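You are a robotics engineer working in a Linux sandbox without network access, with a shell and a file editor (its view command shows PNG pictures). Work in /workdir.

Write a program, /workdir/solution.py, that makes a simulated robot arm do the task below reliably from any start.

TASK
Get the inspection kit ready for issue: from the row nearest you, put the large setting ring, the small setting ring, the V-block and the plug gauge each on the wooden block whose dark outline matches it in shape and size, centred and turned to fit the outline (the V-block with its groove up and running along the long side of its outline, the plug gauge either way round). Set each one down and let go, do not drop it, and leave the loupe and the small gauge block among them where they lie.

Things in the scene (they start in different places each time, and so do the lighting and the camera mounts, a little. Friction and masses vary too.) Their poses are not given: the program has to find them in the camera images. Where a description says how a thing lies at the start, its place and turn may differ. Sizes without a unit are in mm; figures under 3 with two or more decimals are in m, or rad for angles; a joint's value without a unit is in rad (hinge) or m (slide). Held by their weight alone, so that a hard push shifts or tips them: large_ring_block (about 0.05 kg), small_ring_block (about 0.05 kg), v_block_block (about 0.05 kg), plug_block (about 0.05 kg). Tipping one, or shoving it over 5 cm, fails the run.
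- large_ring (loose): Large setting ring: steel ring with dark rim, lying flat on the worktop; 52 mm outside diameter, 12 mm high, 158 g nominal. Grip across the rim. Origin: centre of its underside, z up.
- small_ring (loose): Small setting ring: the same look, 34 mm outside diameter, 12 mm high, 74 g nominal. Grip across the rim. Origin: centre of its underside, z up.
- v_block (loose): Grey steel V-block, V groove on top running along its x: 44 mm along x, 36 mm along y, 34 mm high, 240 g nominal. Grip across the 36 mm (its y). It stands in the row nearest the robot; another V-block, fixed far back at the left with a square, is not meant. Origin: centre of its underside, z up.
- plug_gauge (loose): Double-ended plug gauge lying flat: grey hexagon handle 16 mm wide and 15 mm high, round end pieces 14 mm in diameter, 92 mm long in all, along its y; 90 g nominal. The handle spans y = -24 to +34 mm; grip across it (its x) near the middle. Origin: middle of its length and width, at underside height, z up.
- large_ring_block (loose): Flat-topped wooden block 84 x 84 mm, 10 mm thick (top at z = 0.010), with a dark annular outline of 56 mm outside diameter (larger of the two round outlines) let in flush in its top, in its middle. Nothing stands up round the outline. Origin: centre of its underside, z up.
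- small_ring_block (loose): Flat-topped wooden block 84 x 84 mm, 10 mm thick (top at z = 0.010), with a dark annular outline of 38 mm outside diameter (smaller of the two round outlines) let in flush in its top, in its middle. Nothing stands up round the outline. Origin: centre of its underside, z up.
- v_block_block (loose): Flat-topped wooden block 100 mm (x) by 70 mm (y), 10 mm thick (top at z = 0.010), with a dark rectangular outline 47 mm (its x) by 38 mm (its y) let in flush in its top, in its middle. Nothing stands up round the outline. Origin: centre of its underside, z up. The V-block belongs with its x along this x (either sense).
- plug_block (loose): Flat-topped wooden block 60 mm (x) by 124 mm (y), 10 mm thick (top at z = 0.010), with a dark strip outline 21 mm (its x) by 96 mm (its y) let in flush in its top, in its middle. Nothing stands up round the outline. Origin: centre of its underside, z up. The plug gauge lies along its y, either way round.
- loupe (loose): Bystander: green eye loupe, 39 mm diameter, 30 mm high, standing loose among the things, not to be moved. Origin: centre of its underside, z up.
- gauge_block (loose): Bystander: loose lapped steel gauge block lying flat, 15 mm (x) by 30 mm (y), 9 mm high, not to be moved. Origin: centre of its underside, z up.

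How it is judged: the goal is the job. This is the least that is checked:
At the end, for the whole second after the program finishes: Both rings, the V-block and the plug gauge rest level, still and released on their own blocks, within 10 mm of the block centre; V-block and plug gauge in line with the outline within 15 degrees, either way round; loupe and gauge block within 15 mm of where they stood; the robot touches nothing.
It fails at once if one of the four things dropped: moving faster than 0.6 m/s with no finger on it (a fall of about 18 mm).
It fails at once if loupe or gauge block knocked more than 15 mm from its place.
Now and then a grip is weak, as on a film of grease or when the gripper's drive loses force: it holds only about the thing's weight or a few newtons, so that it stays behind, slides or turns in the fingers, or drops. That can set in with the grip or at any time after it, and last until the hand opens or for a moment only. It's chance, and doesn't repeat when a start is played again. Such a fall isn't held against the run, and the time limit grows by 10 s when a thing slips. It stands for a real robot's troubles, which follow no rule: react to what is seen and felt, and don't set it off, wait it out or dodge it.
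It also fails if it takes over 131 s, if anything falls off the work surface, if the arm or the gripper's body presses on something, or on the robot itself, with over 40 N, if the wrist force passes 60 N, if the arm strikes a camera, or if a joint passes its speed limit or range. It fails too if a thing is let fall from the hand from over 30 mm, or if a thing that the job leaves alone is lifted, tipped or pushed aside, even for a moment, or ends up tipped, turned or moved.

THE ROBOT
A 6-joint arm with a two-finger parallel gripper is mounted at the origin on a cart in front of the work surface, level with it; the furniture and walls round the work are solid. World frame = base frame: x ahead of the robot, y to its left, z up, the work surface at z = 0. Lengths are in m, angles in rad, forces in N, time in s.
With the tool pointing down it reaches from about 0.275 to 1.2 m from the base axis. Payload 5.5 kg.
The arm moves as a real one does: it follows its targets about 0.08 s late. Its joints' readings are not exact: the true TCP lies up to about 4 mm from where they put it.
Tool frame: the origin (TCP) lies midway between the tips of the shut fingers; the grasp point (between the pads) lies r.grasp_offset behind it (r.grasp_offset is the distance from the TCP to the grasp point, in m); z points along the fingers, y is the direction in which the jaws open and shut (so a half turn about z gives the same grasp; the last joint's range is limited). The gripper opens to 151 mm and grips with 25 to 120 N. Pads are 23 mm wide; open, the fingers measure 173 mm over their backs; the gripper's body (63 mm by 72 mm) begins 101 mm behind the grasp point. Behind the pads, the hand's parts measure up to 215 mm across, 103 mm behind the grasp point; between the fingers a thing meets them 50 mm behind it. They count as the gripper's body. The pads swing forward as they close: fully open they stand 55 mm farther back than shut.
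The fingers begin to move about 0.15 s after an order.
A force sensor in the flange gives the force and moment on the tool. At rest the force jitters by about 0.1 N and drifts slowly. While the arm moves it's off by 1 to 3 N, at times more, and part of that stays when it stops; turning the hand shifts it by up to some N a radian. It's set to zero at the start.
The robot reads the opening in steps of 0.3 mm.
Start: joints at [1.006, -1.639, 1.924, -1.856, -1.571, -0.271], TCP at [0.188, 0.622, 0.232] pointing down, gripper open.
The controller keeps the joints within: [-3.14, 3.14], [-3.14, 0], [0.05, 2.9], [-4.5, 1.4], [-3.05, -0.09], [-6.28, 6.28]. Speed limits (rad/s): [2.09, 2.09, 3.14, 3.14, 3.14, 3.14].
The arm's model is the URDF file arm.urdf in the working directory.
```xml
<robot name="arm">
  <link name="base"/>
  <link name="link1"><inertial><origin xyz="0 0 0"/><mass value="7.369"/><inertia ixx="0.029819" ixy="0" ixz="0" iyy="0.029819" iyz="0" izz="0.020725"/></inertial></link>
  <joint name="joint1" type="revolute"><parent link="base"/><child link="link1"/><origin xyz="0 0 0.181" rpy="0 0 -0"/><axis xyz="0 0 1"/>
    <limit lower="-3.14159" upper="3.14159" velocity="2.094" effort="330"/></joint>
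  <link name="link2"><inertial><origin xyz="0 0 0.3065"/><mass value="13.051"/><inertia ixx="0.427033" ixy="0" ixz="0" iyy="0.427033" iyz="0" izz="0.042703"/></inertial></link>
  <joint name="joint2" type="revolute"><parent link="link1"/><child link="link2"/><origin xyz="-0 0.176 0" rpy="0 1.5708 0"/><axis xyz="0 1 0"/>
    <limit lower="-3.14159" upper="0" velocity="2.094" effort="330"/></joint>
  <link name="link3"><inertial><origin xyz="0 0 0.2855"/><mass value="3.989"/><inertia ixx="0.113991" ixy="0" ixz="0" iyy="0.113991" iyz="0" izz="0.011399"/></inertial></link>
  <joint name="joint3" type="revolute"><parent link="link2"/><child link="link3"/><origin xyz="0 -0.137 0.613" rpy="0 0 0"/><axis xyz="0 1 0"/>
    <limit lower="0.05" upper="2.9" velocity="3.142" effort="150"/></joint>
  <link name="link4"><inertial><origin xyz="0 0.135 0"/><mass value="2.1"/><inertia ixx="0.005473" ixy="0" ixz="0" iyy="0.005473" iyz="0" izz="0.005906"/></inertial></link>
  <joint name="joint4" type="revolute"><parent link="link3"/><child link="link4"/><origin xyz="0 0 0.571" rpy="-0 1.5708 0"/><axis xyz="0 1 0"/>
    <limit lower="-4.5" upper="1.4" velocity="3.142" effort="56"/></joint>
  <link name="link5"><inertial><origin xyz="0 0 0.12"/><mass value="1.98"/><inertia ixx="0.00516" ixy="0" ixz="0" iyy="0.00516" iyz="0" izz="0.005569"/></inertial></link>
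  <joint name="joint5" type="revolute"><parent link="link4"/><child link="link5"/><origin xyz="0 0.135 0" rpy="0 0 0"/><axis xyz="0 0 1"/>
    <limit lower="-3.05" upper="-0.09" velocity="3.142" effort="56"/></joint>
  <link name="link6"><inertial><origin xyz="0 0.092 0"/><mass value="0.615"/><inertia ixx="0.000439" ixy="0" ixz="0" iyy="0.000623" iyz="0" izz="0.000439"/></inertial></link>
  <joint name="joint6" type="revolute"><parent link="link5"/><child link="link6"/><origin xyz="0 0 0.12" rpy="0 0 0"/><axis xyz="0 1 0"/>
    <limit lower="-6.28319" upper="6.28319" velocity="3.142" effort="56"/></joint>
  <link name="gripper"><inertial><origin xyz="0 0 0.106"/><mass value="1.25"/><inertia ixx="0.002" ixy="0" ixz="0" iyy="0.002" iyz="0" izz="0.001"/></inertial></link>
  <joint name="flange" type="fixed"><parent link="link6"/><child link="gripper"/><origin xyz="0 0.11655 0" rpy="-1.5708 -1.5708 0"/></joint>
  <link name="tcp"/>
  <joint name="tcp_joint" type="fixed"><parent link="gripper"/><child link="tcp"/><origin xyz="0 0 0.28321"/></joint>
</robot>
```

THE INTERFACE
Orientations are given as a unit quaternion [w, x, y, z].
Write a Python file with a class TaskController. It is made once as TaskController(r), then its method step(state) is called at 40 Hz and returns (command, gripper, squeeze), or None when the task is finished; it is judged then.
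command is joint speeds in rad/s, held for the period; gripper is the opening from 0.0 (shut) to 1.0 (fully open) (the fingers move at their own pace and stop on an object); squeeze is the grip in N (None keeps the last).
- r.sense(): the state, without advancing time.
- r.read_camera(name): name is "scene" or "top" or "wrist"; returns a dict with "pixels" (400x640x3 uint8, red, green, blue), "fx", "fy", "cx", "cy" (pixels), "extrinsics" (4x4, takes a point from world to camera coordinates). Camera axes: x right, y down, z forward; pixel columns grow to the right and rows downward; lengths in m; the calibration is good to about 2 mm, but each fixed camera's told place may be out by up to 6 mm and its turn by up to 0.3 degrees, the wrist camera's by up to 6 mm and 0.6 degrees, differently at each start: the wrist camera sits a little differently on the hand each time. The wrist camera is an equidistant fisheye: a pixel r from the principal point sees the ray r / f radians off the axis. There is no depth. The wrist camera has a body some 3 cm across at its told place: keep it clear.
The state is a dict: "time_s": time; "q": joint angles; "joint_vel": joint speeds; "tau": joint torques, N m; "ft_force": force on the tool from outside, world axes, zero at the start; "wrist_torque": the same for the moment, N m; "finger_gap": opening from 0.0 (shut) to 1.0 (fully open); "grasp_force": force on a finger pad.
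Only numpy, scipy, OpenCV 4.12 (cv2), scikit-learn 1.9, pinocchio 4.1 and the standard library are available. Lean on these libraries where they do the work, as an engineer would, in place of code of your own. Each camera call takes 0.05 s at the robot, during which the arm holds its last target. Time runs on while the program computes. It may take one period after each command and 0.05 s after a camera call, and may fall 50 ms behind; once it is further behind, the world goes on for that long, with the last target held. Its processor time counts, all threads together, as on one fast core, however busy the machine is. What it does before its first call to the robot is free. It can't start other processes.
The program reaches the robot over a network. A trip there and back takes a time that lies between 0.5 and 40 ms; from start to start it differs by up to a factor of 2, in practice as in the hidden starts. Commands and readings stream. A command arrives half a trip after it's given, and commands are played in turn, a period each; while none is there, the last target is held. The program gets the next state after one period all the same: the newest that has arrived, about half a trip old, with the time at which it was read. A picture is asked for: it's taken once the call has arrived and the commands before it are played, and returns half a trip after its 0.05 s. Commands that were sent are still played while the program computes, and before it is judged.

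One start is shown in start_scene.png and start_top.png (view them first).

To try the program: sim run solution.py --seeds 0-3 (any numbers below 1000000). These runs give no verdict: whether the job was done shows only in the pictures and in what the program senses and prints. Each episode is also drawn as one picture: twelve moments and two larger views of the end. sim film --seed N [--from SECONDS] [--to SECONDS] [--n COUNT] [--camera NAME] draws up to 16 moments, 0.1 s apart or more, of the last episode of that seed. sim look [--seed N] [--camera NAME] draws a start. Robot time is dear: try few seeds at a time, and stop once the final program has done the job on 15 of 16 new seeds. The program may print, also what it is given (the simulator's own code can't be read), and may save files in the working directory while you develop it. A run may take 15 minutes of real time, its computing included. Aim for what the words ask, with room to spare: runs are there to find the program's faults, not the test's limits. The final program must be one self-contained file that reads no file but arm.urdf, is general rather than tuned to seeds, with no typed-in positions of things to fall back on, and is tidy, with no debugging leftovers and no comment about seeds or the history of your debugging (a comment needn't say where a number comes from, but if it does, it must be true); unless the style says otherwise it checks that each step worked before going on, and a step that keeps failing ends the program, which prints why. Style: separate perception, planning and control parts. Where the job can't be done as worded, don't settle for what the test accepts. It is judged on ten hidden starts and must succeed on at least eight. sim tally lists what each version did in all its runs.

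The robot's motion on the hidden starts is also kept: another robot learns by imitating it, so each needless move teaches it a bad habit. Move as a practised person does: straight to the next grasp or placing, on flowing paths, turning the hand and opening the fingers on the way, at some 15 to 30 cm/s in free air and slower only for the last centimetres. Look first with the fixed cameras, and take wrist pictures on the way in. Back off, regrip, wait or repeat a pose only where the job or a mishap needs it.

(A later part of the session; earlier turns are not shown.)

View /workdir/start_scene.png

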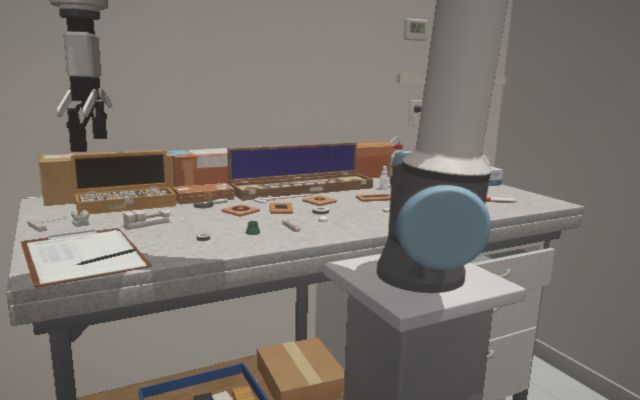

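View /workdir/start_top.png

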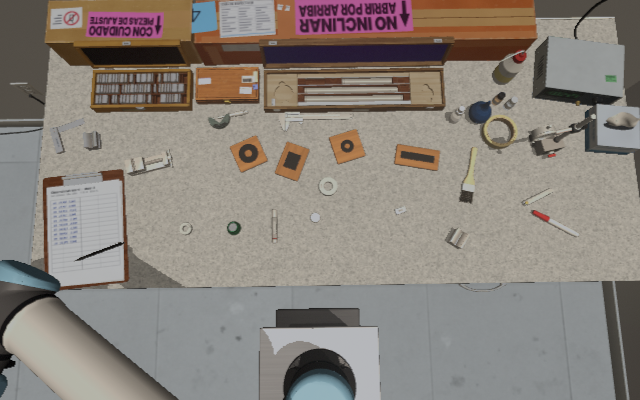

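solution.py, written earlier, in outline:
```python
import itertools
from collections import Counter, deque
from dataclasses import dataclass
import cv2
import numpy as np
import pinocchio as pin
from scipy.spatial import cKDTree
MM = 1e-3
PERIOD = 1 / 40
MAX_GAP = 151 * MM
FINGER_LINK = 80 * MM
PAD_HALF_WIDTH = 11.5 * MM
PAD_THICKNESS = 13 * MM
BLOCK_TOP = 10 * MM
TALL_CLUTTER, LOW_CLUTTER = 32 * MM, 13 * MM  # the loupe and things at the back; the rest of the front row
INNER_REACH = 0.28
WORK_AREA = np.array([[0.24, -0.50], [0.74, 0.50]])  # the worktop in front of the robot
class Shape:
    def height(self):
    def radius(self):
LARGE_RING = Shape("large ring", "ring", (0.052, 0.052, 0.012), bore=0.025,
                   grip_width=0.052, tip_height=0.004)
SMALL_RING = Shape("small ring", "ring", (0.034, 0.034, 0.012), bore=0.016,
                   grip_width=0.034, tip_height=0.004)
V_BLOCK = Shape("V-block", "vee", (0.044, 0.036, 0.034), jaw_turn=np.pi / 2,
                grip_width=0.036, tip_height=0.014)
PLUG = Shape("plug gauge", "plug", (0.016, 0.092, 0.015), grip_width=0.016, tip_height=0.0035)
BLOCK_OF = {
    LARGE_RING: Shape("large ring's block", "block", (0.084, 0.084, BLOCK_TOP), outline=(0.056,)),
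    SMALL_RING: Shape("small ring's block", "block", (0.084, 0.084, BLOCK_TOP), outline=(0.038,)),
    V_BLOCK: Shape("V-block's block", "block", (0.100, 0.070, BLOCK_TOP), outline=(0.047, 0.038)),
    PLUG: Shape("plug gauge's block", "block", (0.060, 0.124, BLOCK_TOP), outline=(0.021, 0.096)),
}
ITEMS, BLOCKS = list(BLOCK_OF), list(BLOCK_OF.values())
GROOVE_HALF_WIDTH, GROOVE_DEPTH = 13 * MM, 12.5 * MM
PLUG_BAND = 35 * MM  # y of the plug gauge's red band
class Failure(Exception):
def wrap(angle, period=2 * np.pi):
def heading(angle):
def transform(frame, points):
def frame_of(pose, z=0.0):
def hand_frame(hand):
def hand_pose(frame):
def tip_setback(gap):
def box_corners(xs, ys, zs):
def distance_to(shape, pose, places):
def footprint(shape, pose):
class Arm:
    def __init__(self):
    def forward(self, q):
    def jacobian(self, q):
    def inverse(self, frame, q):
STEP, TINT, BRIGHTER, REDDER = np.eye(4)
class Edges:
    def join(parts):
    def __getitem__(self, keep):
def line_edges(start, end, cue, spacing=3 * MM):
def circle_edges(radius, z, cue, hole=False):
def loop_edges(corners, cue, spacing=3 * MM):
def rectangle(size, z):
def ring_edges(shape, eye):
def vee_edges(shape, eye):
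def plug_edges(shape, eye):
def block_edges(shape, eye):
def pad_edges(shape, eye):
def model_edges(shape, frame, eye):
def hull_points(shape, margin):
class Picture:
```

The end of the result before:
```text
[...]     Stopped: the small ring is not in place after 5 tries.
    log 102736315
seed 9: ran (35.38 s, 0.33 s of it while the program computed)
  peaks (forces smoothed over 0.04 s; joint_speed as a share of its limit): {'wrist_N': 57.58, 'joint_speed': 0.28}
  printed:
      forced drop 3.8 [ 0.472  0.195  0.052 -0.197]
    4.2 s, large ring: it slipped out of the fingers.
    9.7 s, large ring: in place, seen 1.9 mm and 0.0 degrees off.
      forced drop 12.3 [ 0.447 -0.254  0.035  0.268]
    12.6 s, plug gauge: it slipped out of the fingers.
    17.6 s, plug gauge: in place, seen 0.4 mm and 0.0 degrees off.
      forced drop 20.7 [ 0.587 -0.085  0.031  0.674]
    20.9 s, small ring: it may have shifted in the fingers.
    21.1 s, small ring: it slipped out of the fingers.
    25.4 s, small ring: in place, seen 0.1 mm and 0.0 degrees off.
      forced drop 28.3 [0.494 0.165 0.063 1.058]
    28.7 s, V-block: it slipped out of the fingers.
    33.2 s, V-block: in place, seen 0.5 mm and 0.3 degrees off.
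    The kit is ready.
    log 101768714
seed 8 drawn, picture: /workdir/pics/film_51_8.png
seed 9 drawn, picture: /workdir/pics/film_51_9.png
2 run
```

```bash
cd /workdir; python3 dev/show.py 101768714 >o2; cp m2.png m3.png; cp m.png m4.png;  python3 dev/show.py 102736315 > o1; python3 - <<'E'
import pickle,numpy as np
np.set_printoptions(precision=1,suppress=True,linewidth=170)
for k in (102736315,101768714):
  log=pickle.load(open(f'data/run_{k}.pkl','rb'))[0]; F=np.array([np.linalg.norm(l['ft_force']) for l in log]); print(k)
  for i in [i for i in range(1,len(F)-1) if F[i]>16 and F[i]>=F[i-1] and F[i]>F[i+1]][:5]:
    for l in log[i-3:i+2]: print(f"{l['time_s']:.3f}",l['pose'][:3]*1e3,l['hand'][:3]*1e3,l['ft_force'],round(l['finger_gap']*151,1),round(l['opening']*1e3),round(l['grasp_force'],1))
    print()
E
```

View /workdir/m.png

View /workdir/m4.png

```text
102736315
7.217 [ 546.6 -150.2    9.1] [ 546.4 -150.2    9.1] [-1.5  0.1  5.3] 30.0 12 3.3
7.242 [ 546.4 -150.1    9.1] [ 546.5 -150.3    9.2] [-2.9  0.4 15.4] 26.4 42 7.9
7.267 [ 546.4 -150.1    9.1] [ 546.8 -150.5    9.5] [-1.4  0.  15.1] 22.7 42 9.7
7.292 [ 546.4 -150.1    9.1] [ 547.1 -150.7    9.7] [-3.2 -0.2 16.5] 19.0 42 8.8
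7.317 [ 546.4 -150.1    9.1] [ 547.2 -150.8    9.9] [-1.4  0.4 15.1] 16.5 42 8.8

7.292 [ 546.4 -150.1    9.1] [ 547.1 -150.7    9.7] [-3.2 -0.2 16.5] 19.0 42 8.8
7.317 [ 546.4 -150.1    9.1] [ 547.2 -150.8    9.9] [-1.4  0.4 15.1] 16.5 42 8.8
7.342 [ 546.4 -150.1    9.1] [ 547.2 -150.8   10. ] [-1.2  0.4 16.7] 15.3 42 17.4
7.367 [ 546.4 -150.1    9.1] [ 547.3 -150.9   10.1] [-1.3  0.1 17.7] 14.7 42 26.1
7.392 [ 546.4 -150.1    9.1] [ 547.4 -150.9   10.1] [-1.4 -0.2 16.3] 14.4 42 26.5

9.600 [ 544.3 -148.2    9.1] [ 544.2 -148.1    9. ] [ 1.2  0.1 -0.2] 30.0 12 0.2
9.625 [ 544.3 -148.2    9.1] [ 544.4 -148.2    9.1] [-0.9  1.4  9.3] 26.4 11 4.6
9.650 [ 544.2 -148.1    9. ] [ 544.7 -148.3    9.4] [-0.   3.  17.1] 22.7 39 8.6
9.675 [ 544.2 -148.1    9. ] [ 544.9 -148.5    9.6] [-2.4  2.3 21.7] 19.0 39 10.3
9.700 [ 544.2 -148.1    9. ] [ 545.  -148.6    9.8] [ 1.2  0.4 11.8] 16.5 39 10.8

9.675 [ 544.2 -148.1    9. ] [ 544.9 -148.5    9.6] [-2.4  2.3 21.7] 19.0 39 10.3
9.700 [ 544.2 -148.1    9. ] [ 545.  -148.6    9.8] [ 1.2  0.4 11.8] 16.5 39 10.8
9.725 [ 544.2 -148.1    9. ] [ 545.2 -148.7    9.9] [ 0.1  1.8 16.1] 15.3 39 20.8
9.750 [ 544.2 -148.1    9. ] [ 545.2 -148.7   10. ] [-0.3  2.4 18.7] 14.4 39 30.1
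9.775 [ 544.2 -148.1    9. ] [ 545.2 -148.7   10.1] [-0.6  2.3 17.2] 14.4 39 29.8

12.075 [ 540.8 -146.3    9. ] [ 541.3 -146.5    9.4] [ 1.9  0.6 12.1] 22.7 7 6.5
12.100 [ 540.9 -146.3    9.1] [ 541.5 -146.7    9.6] [ 5.7  1.1 14.6] 19.0 35 7.5
12.125 [ 540.9 -146.3    9.1] [ 541.7 -146.8    9.8] [-2.7  1.7 17.5] 16.5 35 8.7
12.150 [ 540.9 -146.3    9.1] [ 541.7 -146.8    9.9] [-4.9  2.7 20.8] 15.3 35 18.0
12.175 [ 540.9 -146.3    9.1] [ 541.7 -146.9   10. ] [-3.1  2.7 20.1] 14.7 35 24.4

101768714
21.133 [619.2 -86.8  17.3] [618.8 -87.   21.3] [-10.6   0.4  36.8] 21.4 21 22.5
21.158 [619.2 -86.8  17. ] [619.5 -87.4  20.8] [-13.6   5.4  54.5] 21.4 21 27.6
21.183 [619.2 -86.8  16.9] [620.6 -87.8  20.6] [-11.6   4.7  57.4] 21.4 21 29.2
21.208 [621.4 -88.1  20.6] [621.4 -88.1  20.6] [-11.6   4.8  60. ] 21.4 37 30.8
21.233 [621.4 -88.1  20.6] [622.  -88.3  20.6] [-12.1   4.9  59.8] 21.4 37 30.7
```

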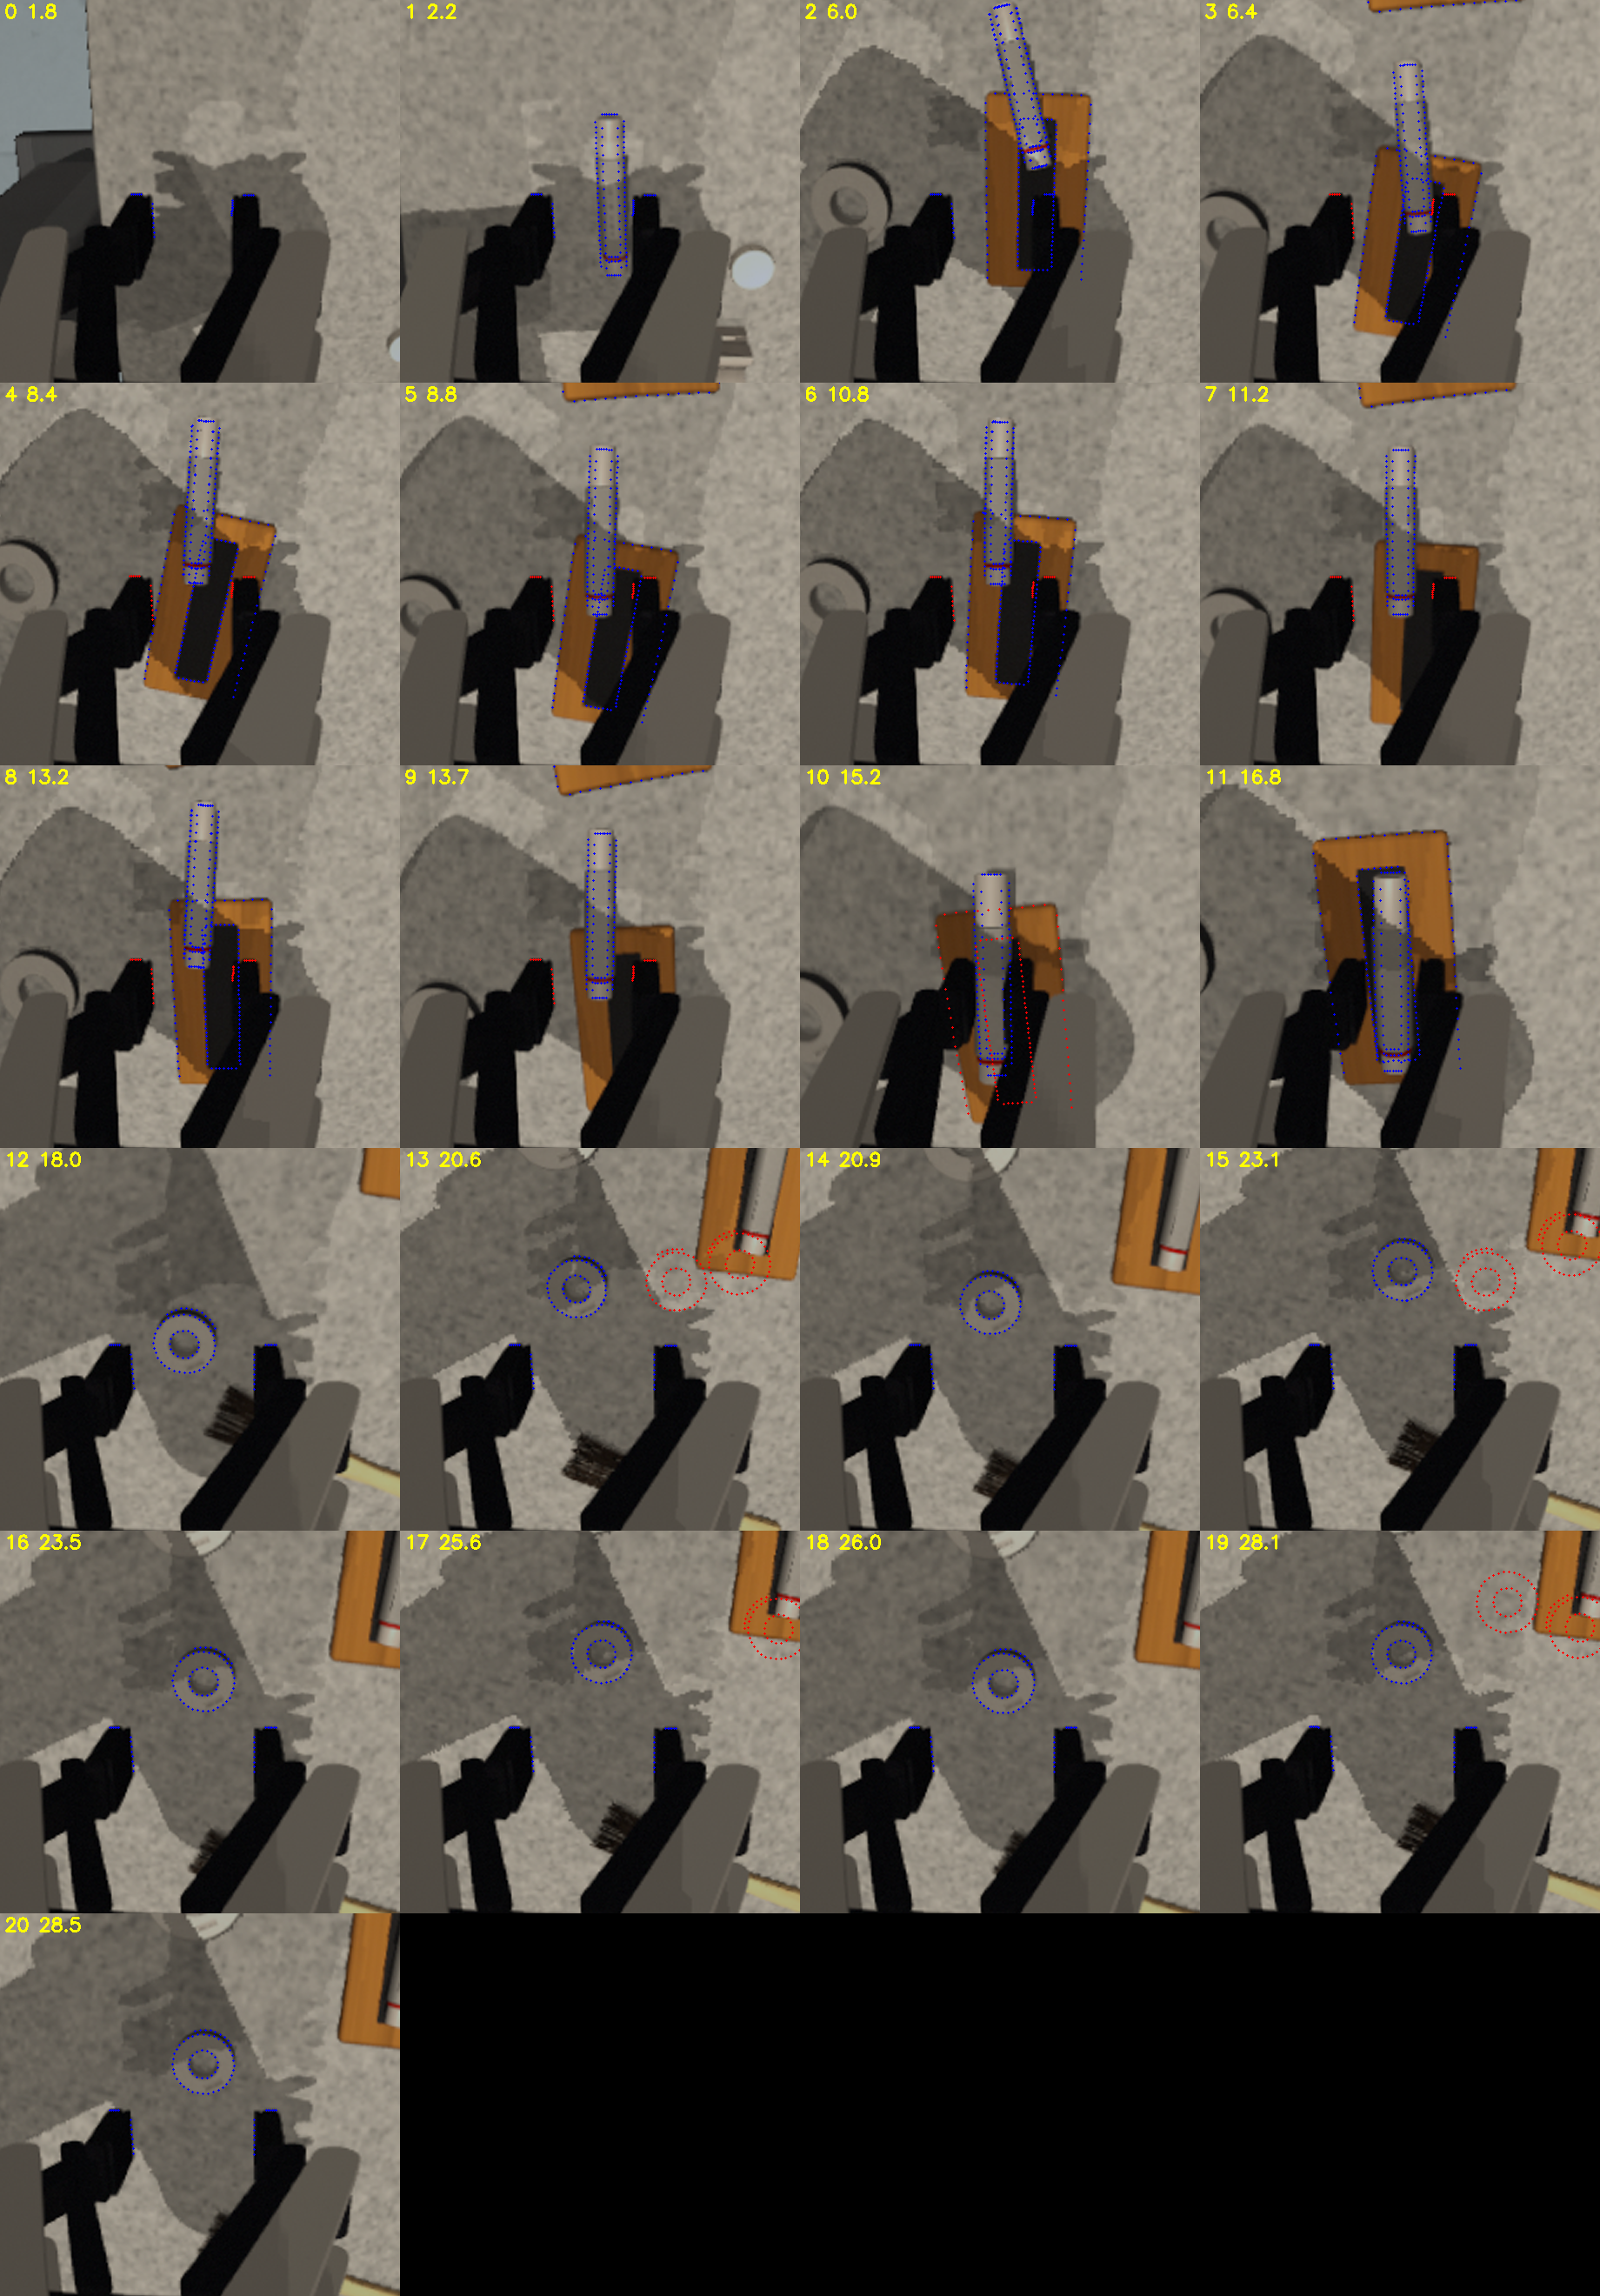

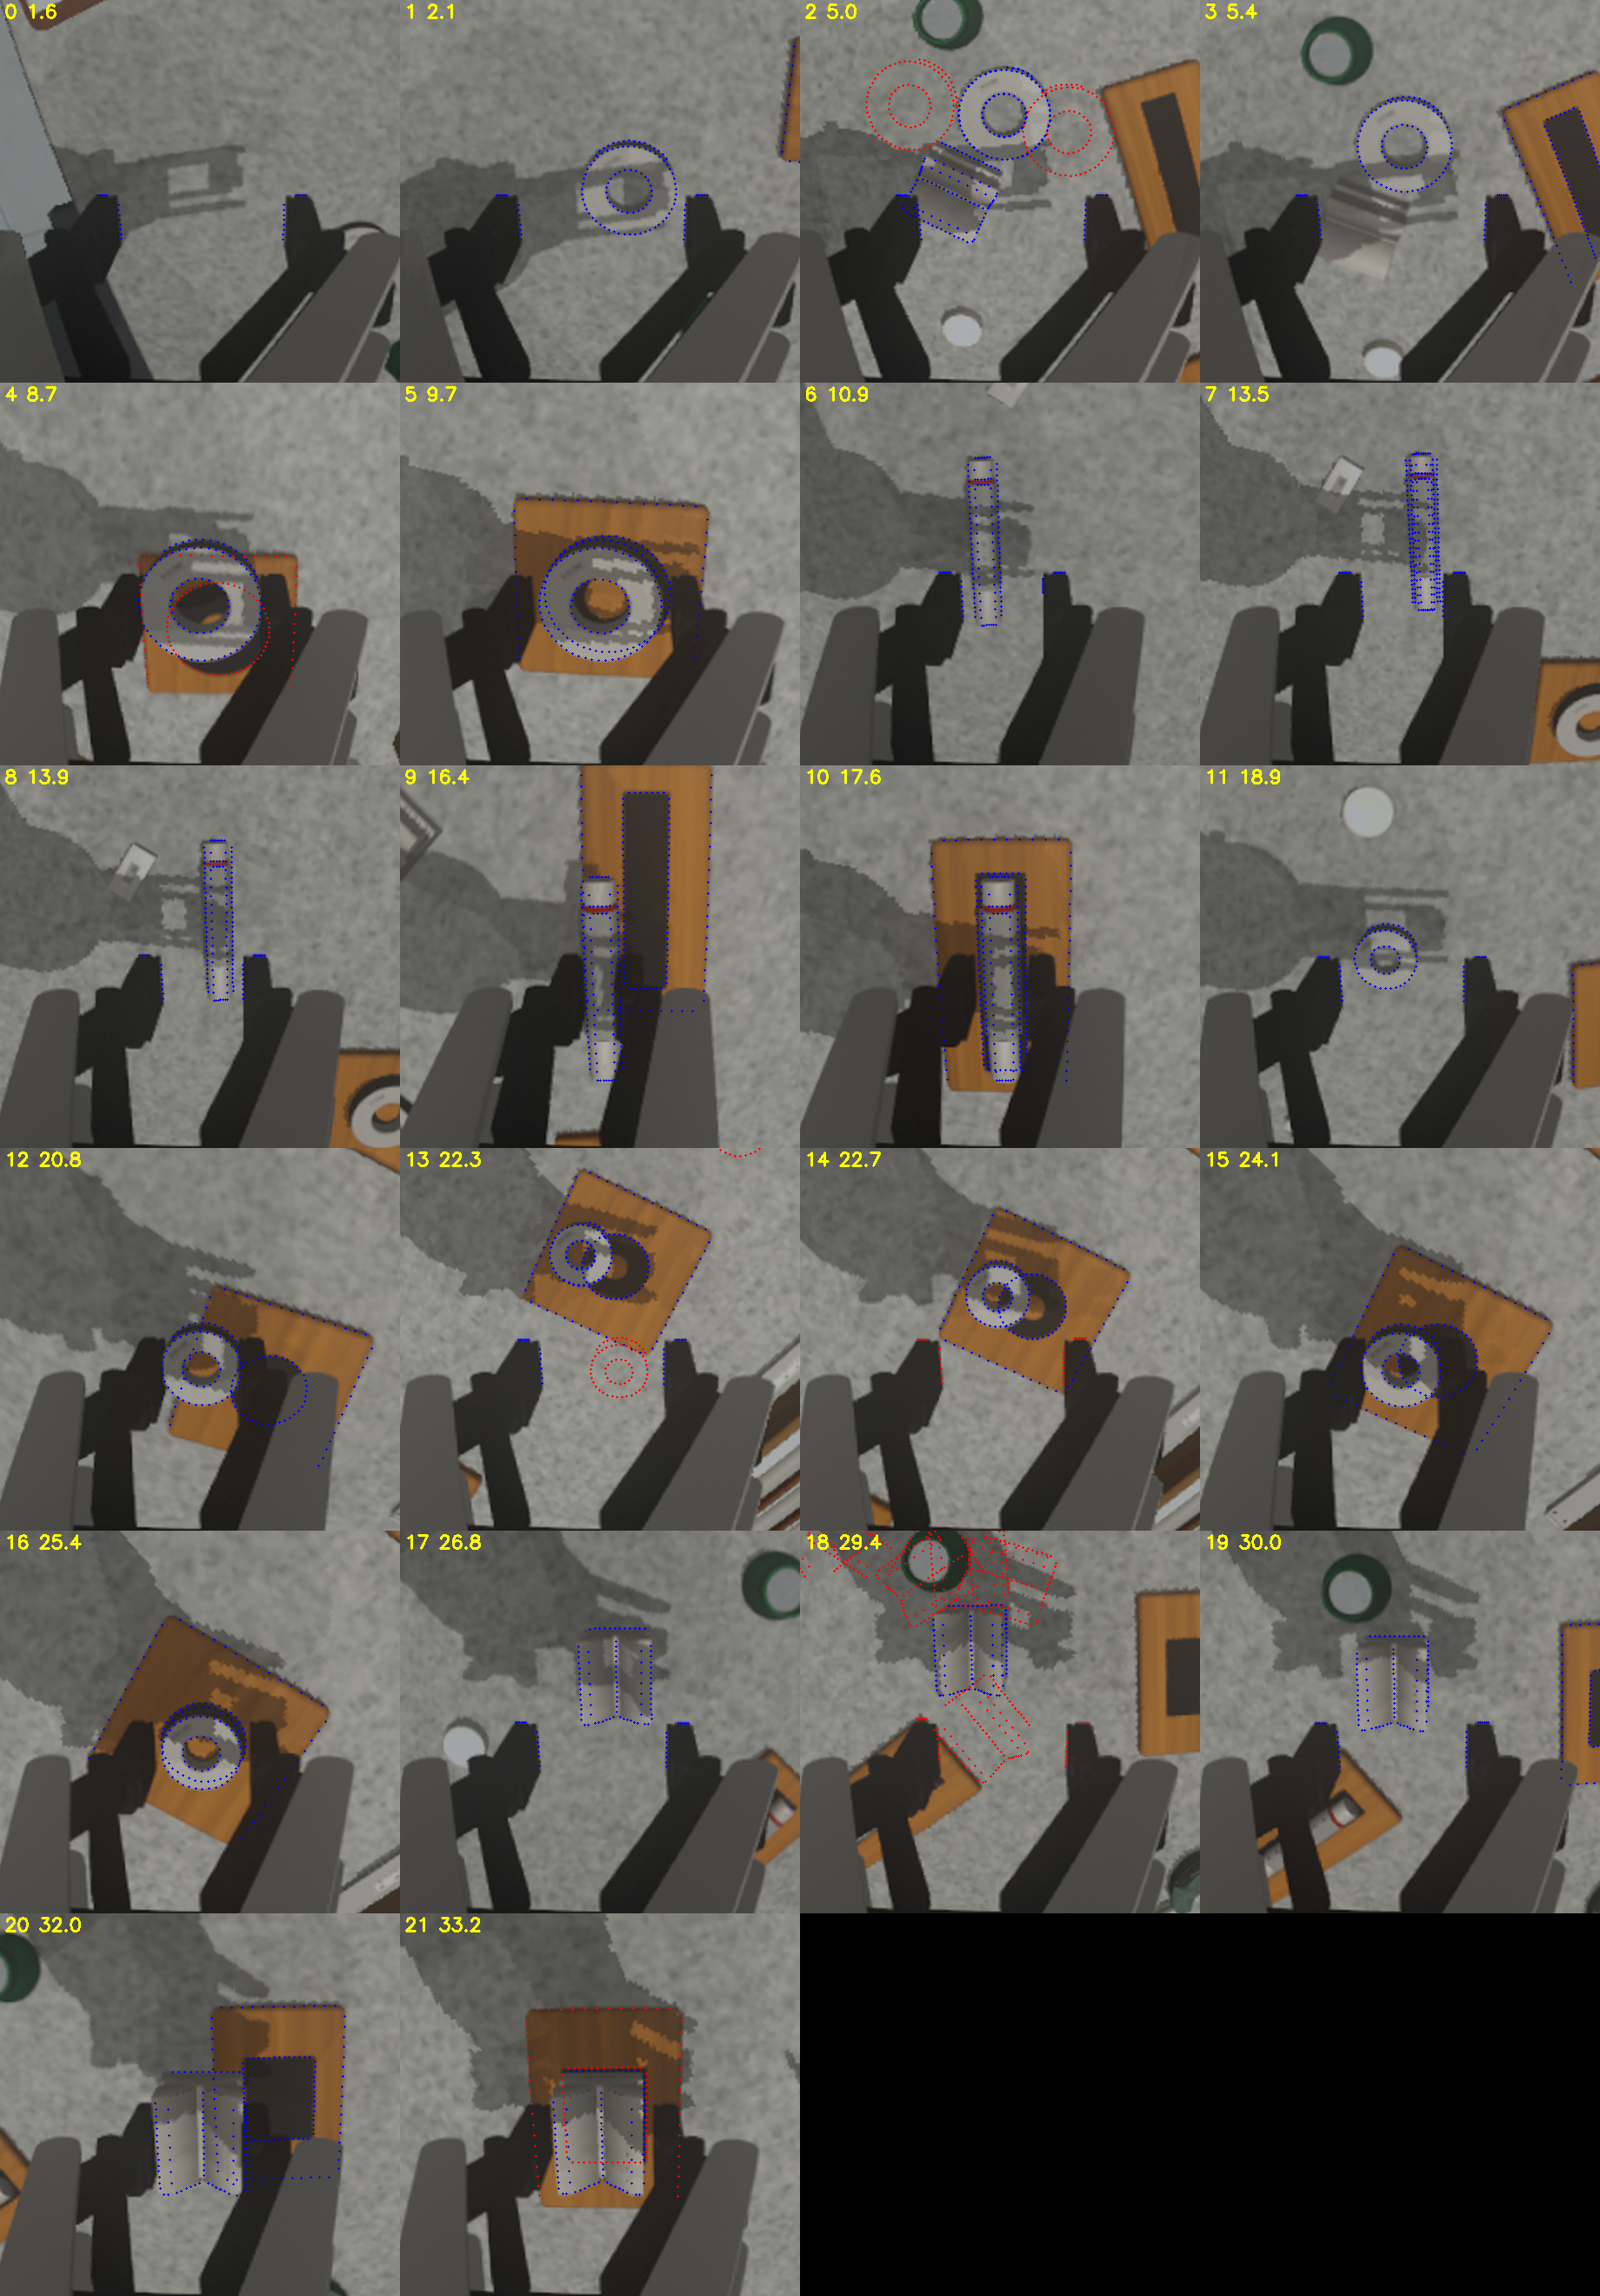

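```bash
cd /workdir; python3 - <<'E'
import pickle,numpy as np,sys
sys.path.insert(0,'.'); from solution import *
np.set_printoptions(precision=1,suppress=True,linewidth=170)
log=pickle.load(open(f'data/run_101768714.pkl','rb'))[0]
for l in log:
    if 20.7<l['time_s']<21.5: print(f"{l['time_s']:.3f}",l['pose'][:3]*1e3,l['hand'][:3]*1e3,l['ft_force'],round(l['finger_gap']*151,1),round(l['opening']*1e3),round(l['grasp_force'],1),l['held'])
log,pics,*_=pickle.load(open(f'data/run_102736315.pkl','rb'))
for a,b in zip(log,log[1:]):
    if b['opening']<a['opening'] and b['pose'][2]<.02 and abs(a['opening']-.054)*abs(a['opening']-.036)<1e-9: print(round(b['time_s'],1),b['opening'],b['pose'][2])
E
```

```text
20.725 [598.1 -85.9  31. ] [574.2 -84.6  31.1] [-0.3  2.2 -1.6] 32.2 21 25.2 0.03217261273209549
20.750 [602.9 -86.2  30.9] [580.6 -85.   31.1] [ 0.1  1.  -0.3] 32.2 21 25.2 0.03217261273209549
20.833 [607.  -86.4  30.8] [595.8 -86.   31.2] [ 1.3  1.  -0.5] 32.8 21 17.0 0.03217261273209549
20.858 [610.4 -86.6  30.4] [598.  -86.1  31.1] [-2.5  2.6  0.2] 35.5 21 0.0 0.03217261273209549
20.883 [613.2 -86.7  29.6] [600.7 -86.1  30.9] [-2.7  2.3 -0.3] 36.5 21 0.0 0.03217261273209549
20.908 [615.2 -86.8  28.6] [603.8 -86.2  30.7] [-1.1  2.3  0.4] 36.8 21 0.0 0.03217261273209549
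20.933 [616.7 -86.9  27.3] [607.1 -86.4  30.5] [0.4 1.  0.3] 36.8 21 0.0 0.03217261273209549
20.958 [617.7 -86.9  25.8] [610.2 -86.6  30. ] [0.2 0.2 0.3] 36.8 21 0.0 0.03217261273209549
20.983 [618.3 -86.9  24.2] [612.8 -86.8  29.4] [ 0.8  0.5 -0.3] 36.8 21 0.0 0.03217261273209549
21.008 [618.6 -86.9  22.5] [614.9 -86.9  28.4] [ 1.1  0.1 -0.3] 34.0 21 0.0 0.03217261273209549
21.033 [618.8 -86.9  21.1] [616.5 -87.   27.2] [0.9 0.6 0.2] 30.3 21 0.0 0.03217261273209549
21.058 [618.9 -86.9  19.8] [617.5 -87.1  25.7] [0.2 1.4 0.3] 26.4 21 0.0 None
21.083 [619.  -86.9  18.7] [618.2 -87.   24.3] [0.2 1.7 0.5] 22.7 21 0.0 None
21.108 [619.1 -86.8  17.8] [618.6 -87.   22.8] [-0.5  1.5 -0.4] 21.8 21 0.0 None
21.133 [619.2 -86.8  17.3] [618.8 -87.   21.3] [-10.6   0.4  36.8] 21.4 21 22.5 None
21.158 [619.2 -86.8  17. ] [619.5 -87.4  20.8] [-13.6   5.4  54.5] 21.4 21 27.6 None
21.183 [619.2 -86.8  16.9] [620.6 -87.8  20.6] [-11.6   4.7  57.4] 21.4 21 29.2 None
21.208 [621.4 -88.1  20.6] [621.4 -88.1  20.6] [-11.6   4.8  60. ] 21.4 37 30.8 None
21.233 [621.4 -88.1  20.6] [622.  -88.3  20.6] [-12.1   4.9  59.8] 21.4 37 30.7 None
21.258 [621.4 -88.1  20.6] [622.4 -88.5  21. ] [-5.7  4.5 34.7] 21.4 37 17.8 None
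21.283 [621.4 -88.1  20.6] [622.6 -88.6  21.4] [-2.2  2.7 16.7] 21.4 37 8.1 None
21.308 [621.4 -88.1  20.6] [622.6 -88.6  21.6] [-1.4  1.9 10.1] 21.4 37 5.1 None
21.333 [621.4 -88.1  20.6] [622.5 -88.6  21.6] [0.  1.5 8.5] 21.4 37 4.3 None
21.358 [621.4 -88.1  20.6] [622.5 -88.6  21.6] [0.7 1.3 8.1] 21.4 37 4.2 None
21.383 [621.4 -88.1  20.6] [622.5 -88.5  21.6] [-0.   2.9  3.7] 24.2 37 1.8 None
21.408 [621.4 -88.1  20.6] [622.2 -88.4  21.4] [-0.1  2.8  0.8] 27.9 37 0.4 None
21.433 [621.4 -88.1  20.6] [621.9 -88.3  21.1] [-1.5  1.7 -0.3] 31.9 37 0.0 None
21.458 [621.4 -88.1  20.8] [621.7 -88.2  20.9] [-1.2  1.8 -0.3] 35.8 37 0.0 None
21.483 [621.4 -88.1  21.3] [621.5 -88.2  20.8] [-0.5  1.8 -0.5] 37.1 37 0.0 None
2.8 0.03225 0.0015901754273282126
7.0 0.03225 0.009700578851399105
9.4 0.03225 0.00965897040080567
11.8 0.03225 0.00957812843528768
14.2 0.03225 0.009441182026630746
18.6 0.05025 -0.000647236455090727
21.5 0.05025 -0.0007754571559525748
24.1 0.05025 -0.000903429890267396
26.6 0.05025 -0.0010025700305242207
29.1 0.05025 -0.0010827863870090113
```

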